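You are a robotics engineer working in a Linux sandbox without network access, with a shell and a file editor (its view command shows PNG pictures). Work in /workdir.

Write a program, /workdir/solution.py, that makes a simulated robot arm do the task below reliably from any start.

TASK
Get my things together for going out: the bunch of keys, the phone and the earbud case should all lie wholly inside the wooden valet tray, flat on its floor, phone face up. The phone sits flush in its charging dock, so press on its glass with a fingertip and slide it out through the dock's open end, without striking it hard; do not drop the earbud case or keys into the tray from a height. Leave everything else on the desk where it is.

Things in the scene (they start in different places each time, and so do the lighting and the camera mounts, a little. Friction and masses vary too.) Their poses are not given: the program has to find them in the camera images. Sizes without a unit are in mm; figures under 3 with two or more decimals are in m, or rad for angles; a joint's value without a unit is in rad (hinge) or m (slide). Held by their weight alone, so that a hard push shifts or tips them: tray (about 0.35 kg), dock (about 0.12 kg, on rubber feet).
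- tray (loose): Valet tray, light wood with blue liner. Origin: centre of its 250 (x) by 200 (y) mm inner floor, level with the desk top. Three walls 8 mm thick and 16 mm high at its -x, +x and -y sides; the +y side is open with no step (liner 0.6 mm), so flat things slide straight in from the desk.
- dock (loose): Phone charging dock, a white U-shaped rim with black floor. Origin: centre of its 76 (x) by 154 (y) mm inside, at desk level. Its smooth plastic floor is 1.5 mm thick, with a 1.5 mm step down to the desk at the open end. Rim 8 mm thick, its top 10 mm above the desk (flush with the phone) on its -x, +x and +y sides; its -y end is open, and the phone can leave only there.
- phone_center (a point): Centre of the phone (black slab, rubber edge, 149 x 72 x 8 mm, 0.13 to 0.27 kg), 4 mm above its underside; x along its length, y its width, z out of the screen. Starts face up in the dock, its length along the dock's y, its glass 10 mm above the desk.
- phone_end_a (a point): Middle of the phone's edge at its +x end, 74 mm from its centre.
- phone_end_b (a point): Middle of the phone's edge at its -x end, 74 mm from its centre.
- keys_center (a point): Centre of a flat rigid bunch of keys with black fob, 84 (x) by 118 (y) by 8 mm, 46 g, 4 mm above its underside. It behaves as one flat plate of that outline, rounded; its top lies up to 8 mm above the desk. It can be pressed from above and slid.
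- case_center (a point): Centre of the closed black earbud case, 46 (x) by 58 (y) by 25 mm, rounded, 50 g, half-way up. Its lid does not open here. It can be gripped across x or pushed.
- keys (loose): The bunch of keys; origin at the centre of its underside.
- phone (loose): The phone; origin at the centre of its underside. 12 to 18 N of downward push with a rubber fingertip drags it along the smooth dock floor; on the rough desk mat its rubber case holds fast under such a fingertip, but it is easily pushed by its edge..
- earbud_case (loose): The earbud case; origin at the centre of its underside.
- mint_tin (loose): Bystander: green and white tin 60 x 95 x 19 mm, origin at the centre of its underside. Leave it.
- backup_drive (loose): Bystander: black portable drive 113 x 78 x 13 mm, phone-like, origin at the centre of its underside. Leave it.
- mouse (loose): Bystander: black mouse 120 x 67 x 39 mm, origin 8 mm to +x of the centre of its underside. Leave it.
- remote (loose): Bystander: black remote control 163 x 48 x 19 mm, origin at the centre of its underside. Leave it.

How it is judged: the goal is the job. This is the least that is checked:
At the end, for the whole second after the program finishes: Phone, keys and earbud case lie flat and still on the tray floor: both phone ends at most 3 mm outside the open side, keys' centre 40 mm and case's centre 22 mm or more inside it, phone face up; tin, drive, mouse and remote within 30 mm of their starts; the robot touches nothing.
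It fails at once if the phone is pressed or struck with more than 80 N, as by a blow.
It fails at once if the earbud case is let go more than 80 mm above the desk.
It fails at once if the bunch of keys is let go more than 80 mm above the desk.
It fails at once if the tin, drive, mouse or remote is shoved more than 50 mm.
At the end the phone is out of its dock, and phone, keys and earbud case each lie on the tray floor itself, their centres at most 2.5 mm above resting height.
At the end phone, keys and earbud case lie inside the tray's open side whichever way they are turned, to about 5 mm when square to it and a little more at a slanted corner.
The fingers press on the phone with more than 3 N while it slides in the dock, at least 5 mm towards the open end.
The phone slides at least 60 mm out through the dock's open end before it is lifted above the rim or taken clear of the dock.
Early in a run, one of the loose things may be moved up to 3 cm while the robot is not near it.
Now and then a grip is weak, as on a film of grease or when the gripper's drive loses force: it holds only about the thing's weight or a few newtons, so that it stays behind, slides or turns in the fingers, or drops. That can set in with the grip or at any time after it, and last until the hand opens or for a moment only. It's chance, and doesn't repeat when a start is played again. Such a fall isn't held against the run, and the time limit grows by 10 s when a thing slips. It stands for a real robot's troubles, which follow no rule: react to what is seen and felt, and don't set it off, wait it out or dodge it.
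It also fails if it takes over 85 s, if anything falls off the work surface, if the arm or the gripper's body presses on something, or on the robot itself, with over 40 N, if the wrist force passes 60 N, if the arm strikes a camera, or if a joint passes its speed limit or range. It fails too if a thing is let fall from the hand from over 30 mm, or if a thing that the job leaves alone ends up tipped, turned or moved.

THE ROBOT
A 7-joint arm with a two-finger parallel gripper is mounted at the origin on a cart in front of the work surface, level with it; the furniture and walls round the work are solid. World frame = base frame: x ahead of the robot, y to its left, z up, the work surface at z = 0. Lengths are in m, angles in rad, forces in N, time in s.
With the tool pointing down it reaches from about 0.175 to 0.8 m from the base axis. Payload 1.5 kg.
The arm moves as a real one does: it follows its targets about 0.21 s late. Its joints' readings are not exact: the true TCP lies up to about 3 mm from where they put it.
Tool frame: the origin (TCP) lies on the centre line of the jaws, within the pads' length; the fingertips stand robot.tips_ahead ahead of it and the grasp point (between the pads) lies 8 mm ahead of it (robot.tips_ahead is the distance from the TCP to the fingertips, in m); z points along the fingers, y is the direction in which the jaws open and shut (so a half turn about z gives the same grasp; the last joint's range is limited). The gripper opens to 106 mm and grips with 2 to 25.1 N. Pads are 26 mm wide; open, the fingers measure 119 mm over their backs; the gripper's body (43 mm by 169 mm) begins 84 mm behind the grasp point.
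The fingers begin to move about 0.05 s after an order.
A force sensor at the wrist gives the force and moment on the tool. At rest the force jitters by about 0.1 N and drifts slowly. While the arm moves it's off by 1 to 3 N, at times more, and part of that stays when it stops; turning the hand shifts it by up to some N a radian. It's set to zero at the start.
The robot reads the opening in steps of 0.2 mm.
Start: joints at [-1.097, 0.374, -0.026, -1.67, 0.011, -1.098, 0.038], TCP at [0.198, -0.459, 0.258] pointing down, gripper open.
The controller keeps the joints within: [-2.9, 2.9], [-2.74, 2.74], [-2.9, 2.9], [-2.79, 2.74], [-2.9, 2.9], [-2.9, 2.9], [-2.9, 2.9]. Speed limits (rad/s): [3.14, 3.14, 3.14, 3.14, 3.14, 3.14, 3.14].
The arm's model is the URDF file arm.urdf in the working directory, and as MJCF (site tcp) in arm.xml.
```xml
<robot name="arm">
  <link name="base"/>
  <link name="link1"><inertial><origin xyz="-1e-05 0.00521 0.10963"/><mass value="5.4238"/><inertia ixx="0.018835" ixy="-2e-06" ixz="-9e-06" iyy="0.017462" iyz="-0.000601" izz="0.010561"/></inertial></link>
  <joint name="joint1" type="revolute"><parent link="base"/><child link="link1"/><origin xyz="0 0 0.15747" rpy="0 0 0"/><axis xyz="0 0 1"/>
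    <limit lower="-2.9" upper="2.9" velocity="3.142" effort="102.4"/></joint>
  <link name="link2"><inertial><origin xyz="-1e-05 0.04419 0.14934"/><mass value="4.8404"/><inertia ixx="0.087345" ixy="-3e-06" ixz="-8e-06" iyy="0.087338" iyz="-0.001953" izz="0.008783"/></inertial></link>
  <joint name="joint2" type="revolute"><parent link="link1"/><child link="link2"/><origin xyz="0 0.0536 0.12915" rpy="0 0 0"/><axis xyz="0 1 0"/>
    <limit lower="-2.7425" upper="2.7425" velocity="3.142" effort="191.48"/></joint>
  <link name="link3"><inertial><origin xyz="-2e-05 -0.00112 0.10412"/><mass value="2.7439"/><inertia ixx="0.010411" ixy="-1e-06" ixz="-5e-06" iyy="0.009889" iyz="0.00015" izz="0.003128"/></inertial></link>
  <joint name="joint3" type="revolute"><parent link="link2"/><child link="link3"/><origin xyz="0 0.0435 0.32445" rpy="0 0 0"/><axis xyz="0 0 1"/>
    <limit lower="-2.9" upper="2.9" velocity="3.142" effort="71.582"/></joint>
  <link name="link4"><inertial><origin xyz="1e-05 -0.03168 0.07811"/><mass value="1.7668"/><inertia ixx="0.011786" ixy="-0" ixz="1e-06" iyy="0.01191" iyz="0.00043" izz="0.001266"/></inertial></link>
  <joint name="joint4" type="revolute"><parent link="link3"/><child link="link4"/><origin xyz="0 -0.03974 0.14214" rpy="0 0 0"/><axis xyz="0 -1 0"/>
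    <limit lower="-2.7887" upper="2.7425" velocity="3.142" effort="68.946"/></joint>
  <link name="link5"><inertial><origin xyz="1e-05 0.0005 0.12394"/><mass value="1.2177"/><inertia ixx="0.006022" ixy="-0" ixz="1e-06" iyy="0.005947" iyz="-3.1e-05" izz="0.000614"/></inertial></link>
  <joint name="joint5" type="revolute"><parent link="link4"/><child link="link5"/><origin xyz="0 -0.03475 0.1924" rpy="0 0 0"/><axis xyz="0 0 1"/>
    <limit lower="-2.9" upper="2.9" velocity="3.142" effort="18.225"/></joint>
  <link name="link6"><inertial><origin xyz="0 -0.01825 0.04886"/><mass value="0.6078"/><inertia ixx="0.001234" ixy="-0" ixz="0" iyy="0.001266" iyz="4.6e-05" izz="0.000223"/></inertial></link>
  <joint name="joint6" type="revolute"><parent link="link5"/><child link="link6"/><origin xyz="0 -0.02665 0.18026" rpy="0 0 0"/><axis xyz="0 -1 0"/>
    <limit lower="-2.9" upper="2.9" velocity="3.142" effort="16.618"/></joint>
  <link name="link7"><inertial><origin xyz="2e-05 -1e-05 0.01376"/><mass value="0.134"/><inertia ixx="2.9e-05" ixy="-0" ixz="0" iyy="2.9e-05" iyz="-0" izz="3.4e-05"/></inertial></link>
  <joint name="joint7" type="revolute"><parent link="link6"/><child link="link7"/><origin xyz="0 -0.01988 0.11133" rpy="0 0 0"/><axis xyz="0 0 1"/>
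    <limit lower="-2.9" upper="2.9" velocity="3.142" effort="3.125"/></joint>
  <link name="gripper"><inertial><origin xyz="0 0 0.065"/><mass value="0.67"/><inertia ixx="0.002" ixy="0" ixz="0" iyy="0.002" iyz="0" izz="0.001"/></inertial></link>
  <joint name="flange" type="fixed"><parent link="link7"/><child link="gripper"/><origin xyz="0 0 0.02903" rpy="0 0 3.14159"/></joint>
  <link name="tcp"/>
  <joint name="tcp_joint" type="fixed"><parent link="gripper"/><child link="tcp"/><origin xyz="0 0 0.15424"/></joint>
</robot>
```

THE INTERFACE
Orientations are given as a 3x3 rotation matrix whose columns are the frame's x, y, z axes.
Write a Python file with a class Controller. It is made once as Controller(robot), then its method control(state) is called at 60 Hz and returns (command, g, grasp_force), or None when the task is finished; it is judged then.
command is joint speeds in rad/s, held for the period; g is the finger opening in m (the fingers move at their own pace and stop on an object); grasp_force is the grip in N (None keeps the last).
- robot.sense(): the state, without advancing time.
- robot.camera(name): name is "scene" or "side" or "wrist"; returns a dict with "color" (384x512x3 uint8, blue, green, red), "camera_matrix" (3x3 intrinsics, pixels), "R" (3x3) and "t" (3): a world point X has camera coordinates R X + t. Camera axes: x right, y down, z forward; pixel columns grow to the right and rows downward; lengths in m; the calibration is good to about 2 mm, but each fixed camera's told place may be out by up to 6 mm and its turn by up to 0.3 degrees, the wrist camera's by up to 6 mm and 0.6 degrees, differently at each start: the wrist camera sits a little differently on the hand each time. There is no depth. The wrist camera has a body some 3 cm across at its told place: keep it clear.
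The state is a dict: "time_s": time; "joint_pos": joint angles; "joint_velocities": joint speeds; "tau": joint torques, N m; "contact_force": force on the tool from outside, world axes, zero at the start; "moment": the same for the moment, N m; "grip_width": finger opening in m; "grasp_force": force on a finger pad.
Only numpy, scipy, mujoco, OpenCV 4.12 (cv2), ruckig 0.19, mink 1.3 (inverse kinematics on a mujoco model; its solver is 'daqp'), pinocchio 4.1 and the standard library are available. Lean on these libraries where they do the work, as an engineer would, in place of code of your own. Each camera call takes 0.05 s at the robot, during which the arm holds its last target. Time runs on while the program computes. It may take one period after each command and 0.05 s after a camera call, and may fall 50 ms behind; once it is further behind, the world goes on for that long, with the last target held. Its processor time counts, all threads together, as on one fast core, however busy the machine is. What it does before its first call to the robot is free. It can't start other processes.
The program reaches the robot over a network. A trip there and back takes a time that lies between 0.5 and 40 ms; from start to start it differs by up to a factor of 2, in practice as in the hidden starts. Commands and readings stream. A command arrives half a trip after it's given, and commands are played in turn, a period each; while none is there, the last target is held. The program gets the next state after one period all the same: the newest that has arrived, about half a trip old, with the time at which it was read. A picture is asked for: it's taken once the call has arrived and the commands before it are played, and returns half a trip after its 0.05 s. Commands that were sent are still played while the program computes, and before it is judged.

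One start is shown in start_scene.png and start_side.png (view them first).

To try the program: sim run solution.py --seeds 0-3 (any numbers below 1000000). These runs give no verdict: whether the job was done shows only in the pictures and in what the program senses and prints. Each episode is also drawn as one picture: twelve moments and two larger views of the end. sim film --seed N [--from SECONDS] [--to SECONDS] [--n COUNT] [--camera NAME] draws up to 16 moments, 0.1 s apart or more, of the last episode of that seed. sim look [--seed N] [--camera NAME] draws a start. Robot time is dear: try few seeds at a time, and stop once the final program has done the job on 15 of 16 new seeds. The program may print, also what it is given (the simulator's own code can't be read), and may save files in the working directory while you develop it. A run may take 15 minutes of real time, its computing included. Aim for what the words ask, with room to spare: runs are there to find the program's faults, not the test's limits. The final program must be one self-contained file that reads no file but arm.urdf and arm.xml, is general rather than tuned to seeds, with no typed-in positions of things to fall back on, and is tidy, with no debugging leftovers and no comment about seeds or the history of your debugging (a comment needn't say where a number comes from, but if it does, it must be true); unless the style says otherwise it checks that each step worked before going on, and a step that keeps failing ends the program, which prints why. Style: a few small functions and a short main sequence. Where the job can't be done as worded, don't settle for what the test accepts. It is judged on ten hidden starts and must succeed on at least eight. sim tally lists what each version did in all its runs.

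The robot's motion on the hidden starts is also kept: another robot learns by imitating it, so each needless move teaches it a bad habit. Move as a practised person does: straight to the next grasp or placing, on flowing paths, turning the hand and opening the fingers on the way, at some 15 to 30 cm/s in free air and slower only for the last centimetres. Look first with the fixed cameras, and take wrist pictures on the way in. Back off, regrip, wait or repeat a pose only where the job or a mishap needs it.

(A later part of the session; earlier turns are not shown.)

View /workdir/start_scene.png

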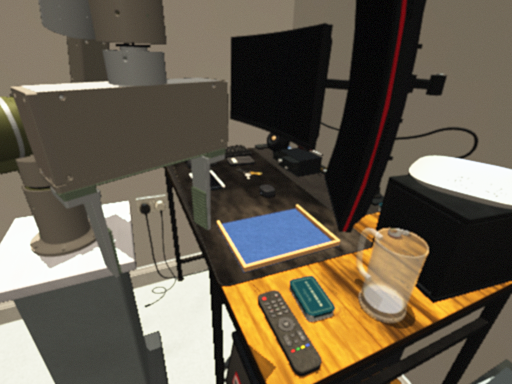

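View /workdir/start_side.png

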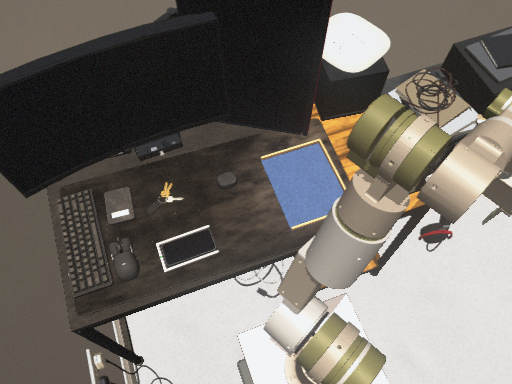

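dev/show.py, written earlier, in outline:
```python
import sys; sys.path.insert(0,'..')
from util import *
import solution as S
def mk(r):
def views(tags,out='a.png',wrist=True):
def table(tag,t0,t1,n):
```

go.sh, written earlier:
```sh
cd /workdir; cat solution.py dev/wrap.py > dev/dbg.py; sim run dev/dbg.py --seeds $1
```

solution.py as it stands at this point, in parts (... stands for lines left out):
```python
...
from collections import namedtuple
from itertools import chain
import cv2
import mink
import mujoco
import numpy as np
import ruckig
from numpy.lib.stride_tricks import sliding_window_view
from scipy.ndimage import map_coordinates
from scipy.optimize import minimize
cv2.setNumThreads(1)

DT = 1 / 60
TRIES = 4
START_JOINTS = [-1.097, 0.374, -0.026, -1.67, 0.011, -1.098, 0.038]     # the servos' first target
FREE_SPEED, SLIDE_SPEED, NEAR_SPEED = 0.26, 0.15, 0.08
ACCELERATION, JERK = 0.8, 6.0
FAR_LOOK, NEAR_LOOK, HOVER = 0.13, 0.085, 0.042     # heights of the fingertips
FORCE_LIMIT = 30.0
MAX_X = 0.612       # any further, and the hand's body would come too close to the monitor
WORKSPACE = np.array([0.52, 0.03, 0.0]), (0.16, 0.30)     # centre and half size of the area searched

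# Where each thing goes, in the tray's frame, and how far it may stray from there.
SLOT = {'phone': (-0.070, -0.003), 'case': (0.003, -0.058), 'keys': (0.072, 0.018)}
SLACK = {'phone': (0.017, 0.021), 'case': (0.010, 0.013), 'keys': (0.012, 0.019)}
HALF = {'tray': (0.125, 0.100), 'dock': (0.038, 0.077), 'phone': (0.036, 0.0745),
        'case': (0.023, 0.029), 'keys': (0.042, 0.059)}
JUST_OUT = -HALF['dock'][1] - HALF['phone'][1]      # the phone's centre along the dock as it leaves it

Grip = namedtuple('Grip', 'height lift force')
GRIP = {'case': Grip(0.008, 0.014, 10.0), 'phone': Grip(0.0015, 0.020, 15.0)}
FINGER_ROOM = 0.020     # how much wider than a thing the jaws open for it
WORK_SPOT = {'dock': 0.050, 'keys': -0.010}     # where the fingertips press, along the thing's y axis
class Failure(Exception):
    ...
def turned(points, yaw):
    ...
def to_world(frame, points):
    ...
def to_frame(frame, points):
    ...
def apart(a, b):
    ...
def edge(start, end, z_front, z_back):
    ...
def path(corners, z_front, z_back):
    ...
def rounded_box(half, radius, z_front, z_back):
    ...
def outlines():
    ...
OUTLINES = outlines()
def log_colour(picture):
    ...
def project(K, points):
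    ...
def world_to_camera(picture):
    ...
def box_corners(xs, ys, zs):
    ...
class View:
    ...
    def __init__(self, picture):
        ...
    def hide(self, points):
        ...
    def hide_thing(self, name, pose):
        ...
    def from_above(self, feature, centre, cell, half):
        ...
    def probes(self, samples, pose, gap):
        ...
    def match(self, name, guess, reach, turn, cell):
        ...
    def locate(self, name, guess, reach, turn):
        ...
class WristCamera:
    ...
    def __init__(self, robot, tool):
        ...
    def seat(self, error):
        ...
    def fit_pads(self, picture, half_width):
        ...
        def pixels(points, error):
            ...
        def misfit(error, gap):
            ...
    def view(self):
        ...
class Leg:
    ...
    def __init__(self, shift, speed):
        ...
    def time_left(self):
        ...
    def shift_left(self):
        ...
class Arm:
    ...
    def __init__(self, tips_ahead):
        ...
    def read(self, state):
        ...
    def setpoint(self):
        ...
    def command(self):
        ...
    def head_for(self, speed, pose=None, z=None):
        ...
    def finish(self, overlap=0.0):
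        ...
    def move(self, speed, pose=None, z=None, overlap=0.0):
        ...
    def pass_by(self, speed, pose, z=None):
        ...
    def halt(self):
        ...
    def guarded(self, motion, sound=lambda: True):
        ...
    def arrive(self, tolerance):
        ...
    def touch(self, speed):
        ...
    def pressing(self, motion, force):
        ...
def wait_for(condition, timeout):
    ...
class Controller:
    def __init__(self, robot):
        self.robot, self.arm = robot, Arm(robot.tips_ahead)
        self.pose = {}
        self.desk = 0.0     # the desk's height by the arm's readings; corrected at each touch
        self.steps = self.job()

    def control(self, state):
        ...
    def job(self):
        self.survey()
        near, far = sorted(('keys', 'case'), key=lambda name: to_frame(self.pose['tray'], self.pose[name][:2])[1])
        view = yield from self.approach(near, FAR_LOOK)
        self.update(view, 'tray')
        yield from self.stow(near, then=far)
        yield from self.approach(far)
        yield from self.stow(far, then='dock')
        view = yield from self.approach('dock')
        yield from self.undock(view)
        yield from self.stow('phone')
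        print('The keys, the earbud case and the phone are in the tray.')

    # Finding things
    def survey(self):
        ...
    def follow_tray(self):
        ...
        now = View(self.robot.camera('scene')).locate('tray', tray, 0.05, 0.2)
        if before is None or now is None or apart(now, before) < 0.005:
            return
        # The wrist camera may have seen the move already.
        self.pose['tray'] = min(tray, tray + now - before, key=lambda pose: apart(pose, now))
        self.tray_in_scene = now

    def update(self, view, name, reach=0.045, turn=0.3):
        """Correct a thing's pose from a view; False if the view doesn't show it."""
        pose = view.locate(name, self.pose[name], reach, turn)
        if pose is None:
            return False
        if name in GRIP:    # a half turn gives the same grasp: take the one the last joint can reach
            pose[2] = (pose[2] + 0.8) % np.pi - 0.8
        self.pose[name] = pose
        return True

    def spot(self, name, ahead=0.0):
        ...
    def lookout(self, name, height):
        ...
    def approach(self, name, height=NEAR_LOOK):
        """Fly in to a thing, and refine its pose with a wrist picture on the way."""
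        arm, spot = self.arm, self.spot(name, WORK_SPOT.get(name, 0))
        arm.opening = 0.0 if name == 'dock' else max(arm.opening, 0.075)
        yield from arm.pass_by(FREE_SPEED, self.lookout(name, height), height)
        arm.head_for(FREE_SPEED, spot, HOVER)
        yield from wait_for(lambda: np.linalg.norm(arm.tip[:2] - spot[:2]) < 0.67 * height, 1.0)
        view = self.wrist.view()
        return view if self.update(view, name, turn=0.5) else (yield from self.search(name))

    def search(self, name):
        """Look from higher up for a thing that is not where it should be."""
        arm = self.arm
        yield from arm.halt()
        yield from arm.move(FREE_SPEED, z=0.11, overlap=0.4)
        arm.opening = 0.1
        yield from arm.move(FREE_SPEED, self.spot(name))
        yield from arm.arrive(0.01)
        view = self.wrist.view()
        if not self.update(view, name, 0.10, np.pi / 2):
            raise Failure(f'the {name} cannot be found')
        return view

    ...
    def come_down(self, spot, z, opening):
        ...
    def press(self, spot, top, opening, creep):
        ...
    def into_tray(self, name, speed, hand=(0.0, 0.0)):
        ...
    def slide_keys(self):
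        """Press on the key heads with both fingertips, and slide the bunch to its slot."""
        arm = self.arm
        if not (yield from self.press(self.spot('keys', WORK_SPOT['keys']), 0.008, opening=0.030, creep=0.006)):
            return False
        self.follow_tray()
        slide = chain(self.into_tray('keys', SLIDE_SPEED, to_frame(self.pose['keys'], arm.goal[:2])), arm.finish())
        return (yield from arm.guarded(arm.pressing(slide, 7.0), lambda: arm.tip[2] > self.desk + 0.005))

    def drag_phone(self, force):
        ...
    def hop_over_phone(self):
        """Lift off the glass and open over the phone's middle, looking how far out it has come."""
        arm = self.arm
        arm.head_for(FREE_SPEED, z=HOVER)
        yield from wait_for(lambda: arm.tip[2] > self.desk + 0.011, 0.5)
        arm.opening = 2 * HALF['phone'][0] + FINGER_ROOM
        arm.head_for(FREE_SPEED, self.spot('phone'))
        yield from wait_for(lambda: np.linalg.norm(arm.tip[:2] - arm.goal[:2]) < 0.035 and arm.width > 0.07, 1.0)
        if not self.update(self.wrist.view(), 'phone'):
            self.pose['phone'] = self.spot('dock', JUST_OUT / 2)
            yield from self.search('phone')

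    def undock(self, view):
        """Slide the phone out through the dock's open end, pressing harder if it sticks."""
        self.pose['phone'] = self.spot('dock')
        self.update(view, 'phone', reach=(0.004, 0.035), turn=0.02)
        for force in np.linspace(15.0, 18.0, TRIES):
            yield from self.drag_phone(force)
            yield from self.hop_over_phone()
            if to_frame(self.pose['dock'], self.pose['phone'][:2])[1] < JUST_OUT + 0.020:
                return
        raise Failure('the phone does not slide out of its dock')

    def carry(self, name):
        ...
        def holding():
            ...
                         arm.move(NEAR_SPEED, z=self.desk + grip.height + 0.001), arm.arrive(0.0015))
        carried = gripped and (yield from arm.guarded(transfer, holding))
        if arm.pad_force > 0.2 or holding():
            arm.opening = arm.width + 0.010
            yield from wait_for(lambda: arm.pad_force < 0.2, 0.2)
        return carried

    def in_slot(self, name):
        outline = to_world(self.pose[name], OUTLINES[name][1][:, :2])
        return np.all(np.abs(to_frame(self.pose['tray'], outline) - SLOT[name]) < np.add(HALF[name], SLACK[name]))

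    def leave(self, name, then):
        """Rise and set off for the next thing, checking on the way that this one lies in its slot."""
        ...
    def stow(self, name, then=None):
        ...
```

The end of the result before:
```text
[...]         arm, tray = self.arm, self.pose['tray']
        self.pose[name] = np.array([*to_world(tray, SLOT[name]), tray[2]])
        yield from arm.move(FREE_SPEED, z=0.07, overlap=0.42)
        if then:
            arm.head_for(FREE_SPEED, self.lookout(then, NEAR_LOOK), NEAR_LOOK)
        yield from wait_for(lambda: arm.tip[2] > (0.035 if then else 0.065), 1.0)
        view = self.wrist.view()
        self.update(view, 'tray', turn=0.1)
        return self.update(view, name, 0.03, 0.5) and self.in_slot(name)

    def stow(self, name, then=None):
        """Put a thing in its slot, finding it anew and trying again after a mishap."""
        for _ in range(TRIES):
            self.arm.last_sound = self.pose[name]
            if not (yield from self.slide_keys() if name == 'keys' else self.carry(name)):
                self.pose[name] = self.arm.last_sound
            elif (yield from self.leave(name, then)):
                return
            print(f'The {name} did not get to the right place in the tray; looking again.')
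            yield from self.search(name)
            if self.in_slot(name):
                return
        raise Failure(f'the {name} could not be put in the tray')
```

```bash
cd /workdir/dev; python -c "
from show import *
for t in (4310,4157):
  L=pickle.load(open(f'rec/{t}.pkl','rb'))['log']; m=max(L,key=lambda l:np.linalg.norm(l['contact_force']))['time_s']; table(t,m-.4,m+.35,2); print()
views([4310])"
```

View /workdir/dev/a.png

```text
27.18 [ 432.  -195.1    5.5] [ 432.8 -185.1   20.1] [ 0.3  0.  -0.2] w71.3 g0 pf15.0 stow/carry/guarded
27.22 [ 432.  -195.1    4.8] [ 432.3 -187.9   18.1] [ 0.4 -0.2 -0.5] w71.3 g0 pf15.0 stow/carry/guarded
27.25 [ 432.  -195.1    4.5] [ 432.1 -189.9   16. ] [ 0.2  0.5 -1.1] w72.8 g0 pf0.0 stow/carry/guarded
27.28 [ 432.  -195.1    4.4] [ 432.1 -191.4   14. ] [0.9 0.6 0.3] w76.0 g0 pf0.0 stow/carry/guarded
27.32 [ 432.  -195.1    4.4] [ 432.2 -192.4   12.1] [1.2 0.7 0.2] w77.4 g0 pf0.0 stow/carry/guarded
27.35 [ 432.  -195.1    4.4] [ 432.  -193.    10.2] [ 0.9  0.  -0.1] w74.9 g0 pf0.0 stow/carry/guarded
27.38 [ 432.  -195.1    4.4] [ 431.7 -193.4    8.7] [ 0.7 -0.1  1.1] w70.0 g0 pf1.8 stow/carry/guarded
27.42 [ 432.  -195.1    4.4] [ 431.8 -193.7    8.5] [-0.7  2.3  8.2] w68.4 g0 pf13.7 stow/carry/guarded
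27.45 [ 432.  -195.1    4.4] [ 431.9 -194.     8.8] [-3.7  4.1 20.1] w67.1 g0 pf15.6 stow/carry/guarded
27.48 [ 432.  -195.1    9.2] [ 432.4 -194.6    9.2] [-3.5  3.7 23.4] w65.9 g76 pf17.0 stow/carry/wait_for
27.52 [ 432.  -195.1    9.2] [ 433.  -195.3    9.5] [-0.1  4.5 26. ] w61.5 g76 pf13.3 stow/carry/wait_for
27.55 [ 432.  -195.1    9.2] [ 433.3 -196.1    9.8] [-4.3  1.5 27.1] w46.6 g76 pf12.9 stow/carry/wait_for
27.58 [ 432.  -195.1    9.2] [ 434.5 -196.5    9.9] [ 0.2  2.4 22.9] w44.3 g76 pf11.3 stow/carry/wait_for
27.62 [ 432.  -195.1    9.2] [ 436.8 -196.6   10. ] [ 2.8  1.8 22.6] w49.0 g76 pf11.6 stow/carry/wait_for
27.65 [ 432.  -195.1    9.2] [ 439.4 -196.8   10.3] [ 4.5  0.7 12.5] w55.1 g76 pf6.0 stow/carry/wait_for
27.68 [ 432.  -195.1   10.4] [ 439.7 -196.9   10.4] [ 4.2 -0.  13.1] w61.9 g76 pf6.3 stow/search/move/finish
27.72 [ 432.  -195.1   10.5] [ 438.2 -197.1   10.4] [ 2.2 -0.5  9.1] w68.4 g76 pf4.4 stow/search/move/finish
27.75 [ 432.  -195.1   11. ] [ 436.3 -197.    10.2] [ 0.7 -0.4  9.9] w72.2 g76 pf4.8 stow/search/move/finish
27.78 [ 432.  -195.1   12. ] [ 436.1 -196.8   10.2] [ 1.3 -0.3  7.4] w74.0 g76 pf3.5 stow/search/move/finish
27.82 [ 432.  -195.1   13.8] [ 436.5 -196.7   10.3] [ 1.8 -1.2  4.9] w75.0 g76 pf2.2 stow/search/move/finish
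27.85 [ 432.  -195.1   16.4] [ 435.9 -196.2   10.3] [ 1.2 -0.2  2.5] w75.4 g76 pf1.2 stow/search/move/finish
27.88 [ 432.  -195.1   20. ] [ 434.8 -195.7   10.2] [0.7 0.4 0.1] w75.7 g76 pf0.5 stow/search/move/finish
27.92 [ 432.  -195.1   24.4] [ 433.6 -195.2   10.1] [ 0.1 -0.1 -1. ] w75.7 g76 pf0.0 stow/search/move/finish

27.32 [ 401.2 -202.3    4.4] [ 401.  -200.4    9. ] [-0.3 -0.5 -0.1] w71.3 g0 pf0.0 stow/carry/guarded
27.35 [ 401.2 -202.3    4.4] [ 400.7 -200.5    8.4] [-2.4  2.7 10.1] w68.6 g0 pf12.9 stow/carry/guarded
27.38 [ 401.2 -202.3    4.4] [ 400.8 -200.7    8.4] [-1.9  3.  15.8] w68.4 g0 pf15.6 stow/carry/guarded
27.42 [ 401.2 -202.3    4.4] [ 400.8 -200.7    8.4] [-3.2  4.3 21.5] w68.4 g0 pf18.2 stow/carry/guarded
27.45 [ 401.2 -202.3    4.4] [ 400.8 -200.7    8.3] [-3.3  5.4 23.2] w68.4 g0 pf19.0 stow/carry/guarded
27.48 [ 401.2 -202.3    4.4] [ 400.8 -200.8    8.3] [-3.9  5.3 25.2] w68.4 g0 pf19.8 stow/carry/guarded
27.52 [ 401.2 -202.3    4.4] [ 400.8 -200.8    8.3] [-4.1  5.5 26.1] w68.4 g0 pf20.3 stow/carry/guarded
27.55 [ 401.2 -202.3    4.4] [ 400.8 -200.8    8.3] [-4.2  5.9 27.2] w68.4 g0 pf20.7 stow/carry/guarded
27.58 [ 401.2 -202.3    4.4] [ 400.8 -200.8    8.3] [-4.4  5.9 27.6] w68.4 g0 pf21.0 stow/carry/guarded
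27.62 [ 401.2 -202.3    4.4] [ 400.8 -200.8    8.3] [-4.4  5.8 28.3] w68.4 g0 pf21.2 stow/carry/guarded
27.65 [ 401.2 -202.3    4.4] [ 400.8 -200.8    8.3] [-4.5  6.1 28.6] w68.4 g0 pf21.4 stow/carry/guarded
27.68 [ 401.2 -202.3    4.4] [ 400.8 -200.8    8.3] [-4.7  6.2 28.8] w68.4 g78 pf21.5 stow/carry/wait_for
27.72 [ 401.2 -202.3    4.4] [ 400.8 -200.8    8.3] [-4.7  6.2 29. ] w68.4 g78 pf21.5 stow/carry/wait_for
27.75 [ 401.2 -202.3    4.4] [ 400.9 -200.9    8.2] [-7.   4.7 23.2] w69.3 g78 pf11.3 stow/carry/wait_for
27.78 [ 401.2 -202.3    4.4] [ 400.9 -201.7    7.8] [-6.9  3.6 24.5] w73.0 g78 pf13.2 stow/carry/wait_for
27.82 [ 401.2 -202.3    4.4] [ 401.5 -202.6    7.7] [-5.   2.6 20. ] w75.7 g78 pf10.3 stow/carry/wait_for
27.85 [ 401.2 -202.3    4.4] [ 402.  -203.     7.6] [-4.4  2.  18.7] w77.1 g78 pf9.4 stow/carry/wait_for
27.88 [ 401.2 -202.3    4.5] [ 402.6 -203.     7.4] [-2.7  1.7 15.2] w77.7 g78 pf7.5 stow/leave/move/finish
27.92 [ 401.2 -202.3    4.7] [ 403.3 -203.1    7.1] [-1.3  0.9 11.4] w78.1 g78 pf5.1 stow/leave/move/finish
27.95 [ 401.2 -202.3    5.4] [ 403.9 -203.2    6.8] [-0.8  1.1  9.5] w78.2 g78 pf4.3 stow/leave/move/finish
27.98 [ 401.2 -202.3    6.8] [ 404.3 -203.3    6.6] [-0.3  1.2  8.3] w78.4 g78 pf3.7 stow/leave/move/finish
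28.02 [ 401.2 -202.3    9. ] [ 404.4 -203.3    6.5] [-0.3  1.1  8.7] w78.4 g78 pf3.8 stow/leave/move/finish
28.05 [ 401.2 -202.3   12.1] [ 404.2 -203.3    6.6] [-0.9  1.3  9.5] w78.4 g78 pf4.0 stow/leave/move/finish
```

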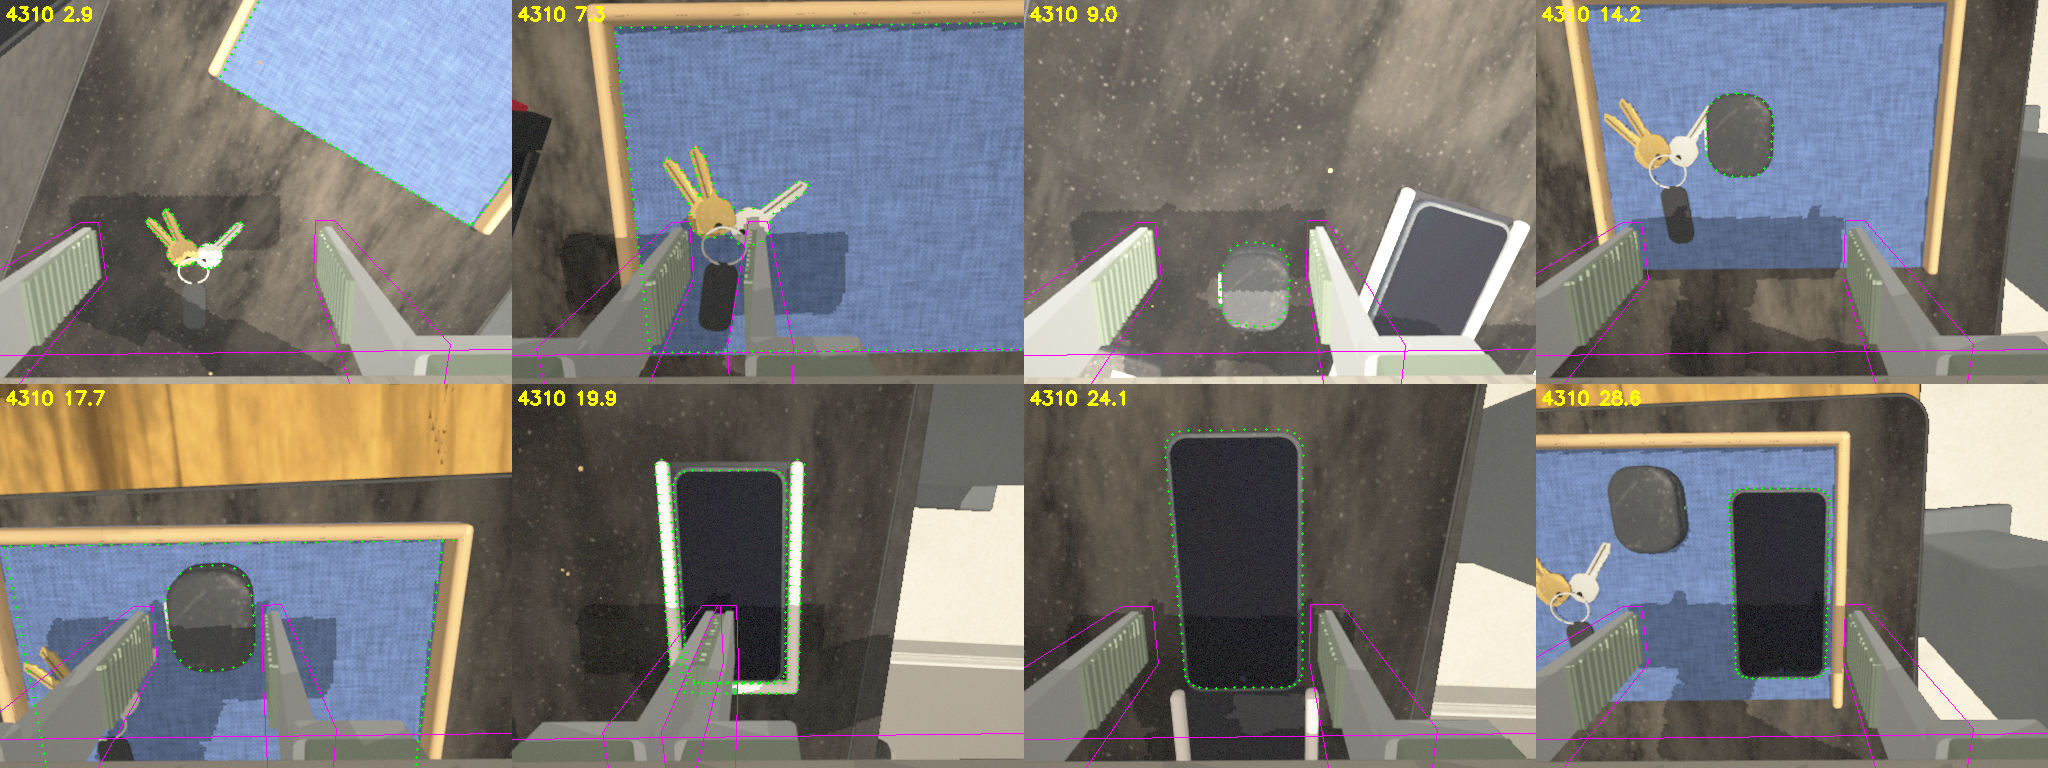

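```bash
cd /workdir; python - <<'E'
s=open('solution.py').read()
def rep(a,b):
    global s
    assert s.count(a)==1,(s.count(a),a); s=s.replace(a,b)
rep("""        view = yield from self.approach(near, FAR_LOOK)
        self.update(view, 'tray')
""","""        yield from self.approach(near, FAR_LOOK)
        self.update('tray')
""")
rep("""        view = yield from self.approach('dock')
        yield from self.undock(view)
        yield from self.stow('phone')
""","""        yield from self.approach('dock')
        yield from self.undock()
        yield from self.stow('phone')
        for name in (near, far):
            yield from self.confirm(name)
""")
rep("""        self.pose = {}
""","""        self.pose = {}
        self.wrist = self.view = self.tray_in_scene = None
""")
rep("""    def update(self, view, name, reach=0.045, turn=0.3):
        \"\"\"Correct a thing's pose from a view; False if the view doesn't show it.\"\"\"
        pose = view.locate(""","""    def look_for(self, name, reach=0.045, turn=0.5):
        self.view = self.wrist.view()
        return self.update(name, reach, turn)

    def update(self, name, reach=0.045, turn=0.2):
        \"\"\"Correct a thing's pose from the latest wrist picture; False if that doesn't show it.\"\"\"
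        pose = self.view.locate(""")
rep("""        view = self.wrist.view()
        return view if self.update(view, name, turn=0.5) else (yield from self.search(name))
""","""        if not self.look_for(name):
            yield from self.search(name)
""")
rep("""        view = self.wrist.view()
        if not self.update(view, name, 0.10, np.pi / 2):
            raise Failure(f'the {name} cannot be found')
        return view
""","""        if not self.look_for(name, reach=0.10, turn=np.pi / 2):
            raise Failure(f'the {name} cannot be found')
""")
rep("z=0.11, overlap=0.4","z=OVERVIEW, overlap=0.4")
rep("FAR_LOOK, NEAR_LOOK, HOVER = 0.13, 0.085, 0.042 ","FAR_LOOK, OVERVIEW, NEAR_LOOK, HOVER = 0.13, 0.115, 0.085, 0.042 ")
rep("if not self.update(self.wrist.view(), 'phone'):","if not self.look_for('phone', turn=0.3):")
rep("def undock(self, view):","def undock(self):")
rep("self.update(view, 'phone', reach","self.update('phone', reach")
rep("opening=0.030, creep","opening=0.006, creep")
rep("'keys': (0.012, 0.019)}","'keys': (0.016, 0.019)}")
i=s.index("    def in_slot("); j=s.index("    def stow(")
s=s[:i]+'''    def lies_within(self, name, centre, half):
        """Whether a thing lies wholly inside a rectangle of the tray's floor."""
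        pose, tray, corner = self.pose[name], self.pose['tray'], 0.010
        extent = np.abs(turned(np.diag(np.subtract(HALF[name], corner)), pose[2] - tray[2])).sum(axis=0) + corner
        return np.all(np.abs(to_frame(tray, pose[:2]) - centre) + extent < half)

    def in_slot(self, name):
        return self.lies_within(name, SLOT[name], np.add(HALF[name], SLACK[name]))

    def leave(self, name, then):
        """Rise and set off for the next thing, checking on the way that this one lies in its slot."""
        arm, tray = self.arm, self.pose['tray']
        self.pose[name] = np.array([*to_world(tray, SLOT[name]), tray[2]])
        yield from arm.move(FREE_SPEED, z=0.07 if then else OVERVIEW, overlap=0.42)
        if then:
            arm.head_for(FREE_SPEED, self.lookout(then, NEAR_LOOK), NEAR_LOOK)
        yield from wait_for(lambda: arm.tip[2] > (0.035 if then else OVERVIEW - 0.005), 1.0)
        seen = self.look_for(name, reach=0.03)
        self.update('tray', turn=0.1)
        return seen and self.in_slot(name)

'''+s[j:]+'''
    def confirm(self, name):
        """Make sure that a thing put away earlier is still inside the tray's open side."""
        if not self.update(name, turn=0.8):
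            yield from self.search(name)
        if not self.lies_within(name, (0, -0.010), np.add(HALF['tray'], 0.008)):
            yield from self.search(name)
            yield from self.stow(name)
'''
open('solution.py','w').write(s)
E
sh dev/go.sh 13-16 | grep -v "f=278"
```

```text
seed 13: ran (25.68 s)
  peaks (forces smoothed over 0.04 s; joint_speed as a share of its limit): {'wrist_N': 18.53, 'joint_speed': 0.25}
  printed:
     0.00 f=443 tray  ([0.498, -0.178, 0.044], 'd', [-21.6, -208.0, 2.5]) 0.67 24ms
     0.00 f=443 dock  ([0.424, 0.216, 0.038], 'd', [-96.2, 185.7, 2.2]) 0.92 47ms
     0.00 f=443 keys  ([0.583, 0.203, 0.031], 'd', [63.1, 172.9, 1.8]) 0.74 142ms
     0.00 f=443 case  ([0.593, 0.034, -0.078], 'd', [72.9, 4.1, -4.5]) 0.67 44ms
     2.82 f=345 case  ([0.598, 0.032, -0.122], 'd', [4.7, -2.4, -2.5]) 0.87 16ms
     2.82 f=345 tray  ([0.5, -0.18, 0.042], 'd', [1.6, -2.4, -0.1]) 0.44 24ms
     7.24 f=345 case  ([0.507, -0.237, 0.003], 'd', [1.6, 1.5, -2.2]) 1.0 12ms
     7.24 f=345 tray  ([0.502, -0.18, 0.041], 'd', [1.7, 0.1, -0.1]) 0.43 24ms
     8.99 f=345 keys  ([0.589, 0.2, 0.028], 'd', [5.8, -2.9, -0.2]) 0.96 24ms
    13.68 f=345 keys  ([0.572, -0.157, 0.023], 'd', [-0.6, 2.4, -1.0]) 0.81 16ms
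    13.68 f=345 tray  ([0.503, -0.181, 0.038], 'd', [1.3, -0.5, -0.2]) 0.39 24ms
    15.53 f=345 dock  ([0.429, 0.213, 0.029], 'd', [5.1, -2.9, -0.5]) 0.76 20ms
    15.53 f=345 phone ([0.429, 0.211, 0.041], 'd', [-0.0, -1.9, 0.7]) 0.63 12ms
    19.88 f=345 phone ([0.436, 0.06, 0.047], 'd', [2.2, 6.7, 1.0]) 0.97 16ms
    24.23 f=345 phone ([0.432, -0.185, 0.039], 'd', [-0.7, 1.7, 0.0]) 1.0 20ms
    24.23 f=345 tray  ([0.502, -0.181, 0.036], 'd', [-1.4, -0.2, -0.1]) 0.59 25ms
    24.23 f=345 case  ([0.507, -0.238, 0.009], 'd', [-0.2, -1.6, 0.3]) 1.0 16ms
    24.23 f=345 keys  ([0.572, -0.158, 0.025], 'd', [-0.7, -1.2, 0.1]) 0.86 27ms
    The keys, the earbud case and the phone are in the tray.
    rec 4289 desk 0.0019
      keys off slot [-1.2  2.4] -0.6
      case off slot [0.3 0.4] -1.5
      phone off slot [0.8 1.8] 0.2
    end
    24.23 f=443 dock  ([0.424, 0.216, 0.038], 'd', [0.2, -0.0, -0.0]) 0.92 16ms
seed 14: ran (25.44 s)
  peaks (forces smoothed over 0.04 s; joint_speed as a share of its limit): {'wrist_N': 18.11, 'joint_speed': 0.33}
  printed:
     0.00 f=443 tray  ([0.497, -0.196, -0.064], 'd', [-23.3, -225.5, -3.7]) 0.55 24ms
     0.00 f=443 dock  ([0.442, 0.243, 0.028], 'd', [-77.7, 212.6, 1.6]) 0.9 44ms
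     0.00 f=443 keys  ([0.579, 0.02, -0.404], 'd', [58.5, -10.3, -23.2]) 0.63 136ms
     0.00 f=443 case  ([0.594, 0.235, 0.374], 'd', [73.6, 205.3, 21.4]) 0.58 44ms
     2.68 f=345 keys  ([0.579, 0.014, -0.431], 'd', [0.7, -5.4, -1.6]) 0.96 20ms
     2.68 f=345 tray  ([0.493, -0.199, -0.077], 'd', [-3.7, -3.5, -0.8]) 0.49 24ms
     6.52 f=345 keys  ([0.565, -0.183, -0.153], 'd', [-0.6, 3.5, -4.3]) 0.79 16ms
     6.52 f=345 tray  ([0.495, -0.198, -0.08], 'd', [1.8, 1.3, -0.2]) 0.38 23ms
     8.25 f=345 case  ([0.58, 0.238, 0.321], 'd', [-13.2, 3.0, -3.0]) 0.65 16ms
    12.99 f=345 case  ([0.494, -0.255, -0.113], 'd', [1.2, 1.1, -1.9]) 0.96 12ms
    12.99 f=345 tray  ([0.494, -0.199, -0.075], 'd', [-0.6, -0.8, 0.3]) 0.43 24ms
    15.19 f=345 dock  ([0.443, 0.24, 0.008], 'd', [0.9, -2.7, -1.1]) 0.76 20ms
    15.19 f=345 phone ([0.443, 0.239, 0.014], 'd', [0.1, -1.1, 0.3]) 0.58 12ms
    19.48 f=345 phone ([0.446, 0.088, 0.012], 'd', [1.7, 7.3, 0.2]) 0.92 20ms
    23.98 f=345 phone ([0.425, -0.195, -0.08], 'd', [0.7, 1.1, -0.3]) 1.0 16ms
    23.98 f=345 tray  ([0.494, -0.199, -0.084], 'd', [-0.1, -0.7, -0.5]) 0.56 23ms
    23.98 f=345 keys  ([0.566, -0.185, -0.15], 'd', [0.3, -1.7, 0.2]) 0.87 20ms
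    23.98 f=345 case  ([0.494, -0.257, -0.097], 'd', [-0.1, -2.3, 0.9]) 1.0 15ms
    The keys, the earbud case and the phone are in the tray.
    rec 4432 desk 0.002
      keys off slot [-1.8  2.5] -3.8
      case off slot [2.  0.5] -0.7
      phone off slot [0.7 1.2] 0.2
    end
    23.98 f=443 dock  ([0.442, 0.243, 0.028], 'd', [-0.0, 0.0, -0.0]) 0.91 15ms
seed 15: ran (25.54 s)
  peaks (forces smoothed over 0.04 s; joint_speed as a share of its limit): {'wrist_N': 18.64, 'joint_speed': 0.19}
  printed:
     0.00 f=443 tray  ([0.488, -0.169, -0.093], 'd', [-32.5, -198.7, -5.3]) 0.69 24ms
     0.00 f=443 dock  ([0.428, 0.219, -0.027], 'd', [-92.4, 188.7, -1.5]) 0.88 40ms
     0.00 f=443 keys  ([0.578, 0.065, 0.388], 'd', [58.3, 34.6, 22.2]) 0.68 154ms
     0.00 f=443 case  ([0.571, 0.208, 0.365], 'd', [51.2, 178.0, 20.9]) 0.71 57ms
     2.90 f=345 keys  ([0.585, 0.063, 0.387], 'd', [7.1, -1.4, -0.1]) 0.92 24ms
     2.90 f=345 tray  ([0.48, -0.193, -0.095], 'd', [-7.2, -24.0, -0.2]) 0.38 24ms
     7.09 f=345 keys  ([0.551, -0.181, -0.121], 'd', [-2.3, 0.7, -1.5]) 0.81 20ms
     7.09 f=345 tray  ([0.482, -0.197, -0.101], 'd', [1.9, -4.0, -0.3]) 0.44 19ms
     8.71 f=345 case  ([0.577, 0.209, 0.316], 'd', [5.3, 0.7, -2.8]) 0.85 16ms
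    13.30 f=345 case  ([0.48, -0.256, -0.121], 'd', [0.7, -1.6, -1.1]) 0.92 16ms
    13.30 f=345 tray  ([0.478, -0.196, -0.091], 'd', [-4.7, 0.3, 0.6]) 0.4 20ms
    15.40 f=345 dock  ([0.433, 0.218, -0.031], 'd', [5.6, -1.0, -0.2]) 0.74 20ms
    15.40 f=345 phone ([0.433, 0.218, -0.015], 'd', [-0.3, 0.7, 0.9]) 0.62 16ms
    19.74 f=345 phone ([0.43, 0.06, -0.017], 'd', [2.1, 1.8, 0.8]) 0.9 22ms
    24.07 f=345 phone ([0.408, -0.189, -0.089], 'd', [0.8, 3.9, 0.1]) 1.0 17ms
    24.07 f=345 tray  ([0.48, -0.195, -0.096], 'd', [2.2, 1.0, -0.3]) 0.55 24ms
    24.07 f=345 keys  ([0.551, -0.181, -0.112], 'd', [-0.2, 0.4, 0.5]) 0.73 24ms
    24.07 f=345 case  ([0.481, -0.258, -0.157], 'd', [1.1, -1.6, -2.0]) 1.0 16ms
    The keys, the earbud case and the phone are in the tray.
    rec 4332 desk 0.0019
      keys off slot [-2.3  3.6] -0.9
      case off slot [ 4.5 -4.1] -3.5
      phone off slot [-1.7  2.4] 0.4
    end
    24.07 f=443 dock  ([0.428, 0.219, -0.027], 'd', [0.1, 0.1, 0.0]) 0.84 16ms
seed 16: ran (24.83 s)
  peaks (forces smoothed over 0.04 s; joint_speed as a share of its limit): {'wrist_N': 19.62, 'joint_speed': 0.26}
  printed:
     0.00 f=443 tray  ([0.495, -0.194, 0.037], 'd', [-25.1, -224.0, 2.1]) 0.68 26ms
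     0.00 f=443 dock  ([0.439, 0.239, 0.073], 'd', [-81.0, 208.7, 4.2]) 0.89 40ms
     0.00 f=443 keys  ([0.587, 0.05, 0.168], 'd', [67.3, 20.1, 9.6]) 0.63 136ms
     0.00 f=443 case  ([0.579, 0.208, -0.383], 'd', [58.5, 177.6, -21.9]) 0.6 48ms
     2.84 f=345 keys  ([0.582, 0.052, 0.17], 'd', [-5.2, 1.5, 0.1]) 0.95 20ms
     2.84 f=345 tray  ([0.487, -0.191, 0.031], 'd', [-7.6, 3.1, -0.3]) 0.38 24ms
     6.68 f=345 keys  ([0.56, -0.139, 0.003], 'd', [0.5, 2.0, -1.7]) 0.82 20ms
     6.68 f=345 tray  ([0.491, -0.161, 0.023], 'd', [2.4, -0.3, -0.5]) 0.54 24ms
     8.13 f=345 case  ([0.576, 0.21, -0.308], 'd', [-2.5, 2.2, 4.3]) 0.72 16ms
    12.63 f=345 case  ([0.496, -0.219, 0.027], 'd', [0.7, 0.6, 0.2]) 1.0 12ms
    12.63 f=345 tray  ([0.488, -0.162, 0.036], 'd', [-2.5, -0.5, 0.8]) 0.42 24ms
    14.68 f=345 dock  ([0.435, 0.24, 0.064], 'd', [-3.5, 1.4, -0.5]) 0.75 20ms
    14.68 f=345 phone ([0.435, 0.239, 0.073], 'd', [-0.3, -1.6, 0.6]) 0.67 12ms
    18.97 f=345 phone ([0.447, 0.087, 0.078], 'd', [1.8, 5.8, 0.8]) 0.85 16ms
    23.38 f=345 phone ([0.418, -0.165, 0.034], 'd', [-0.5, 2.1, -0.2]) 1.0 20ms
    23.38 f=345 tray  ([0.489, -0.162, 0.031], 'd', [0.5, 0.3, -0.3]) 0.55 26ms
    23.38 f=345 keys  ([0.559, -0.139, 0.015], 'd', [-1.0, -0.6, 0.7]) 0.82 20ms
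    23.38 f=345 case  ([0.495, -0.219, 0.018], 'd', [-0.7, -0.8, -0.5]) 1.0 16ms
    The keys, the earbud case and the phone are in the tray.
    rec 4354 desk 0.002
      keys off slot [-0.9  2.1] -0.9
      case off slot [1.6 0. ] -0.7
      phone off slot [-1.   1.5] 0.2
    end
    23.38 f=443 dock  ([0.439, 0.239, 0.072], 'd', [0.2, -0.1, -0.0]) 0.9 12ms
seed 13 drawn, picture: /workdir/pics/film_19_13.png
seed 14 drawn, picture: /workdir/pics/film_19_14.png
seed 15 drawn, picture: /workdir/pics/film_19_15.png
seed 16 drawn, picture: /workdir/pics/film_19_16.png
4 run
```

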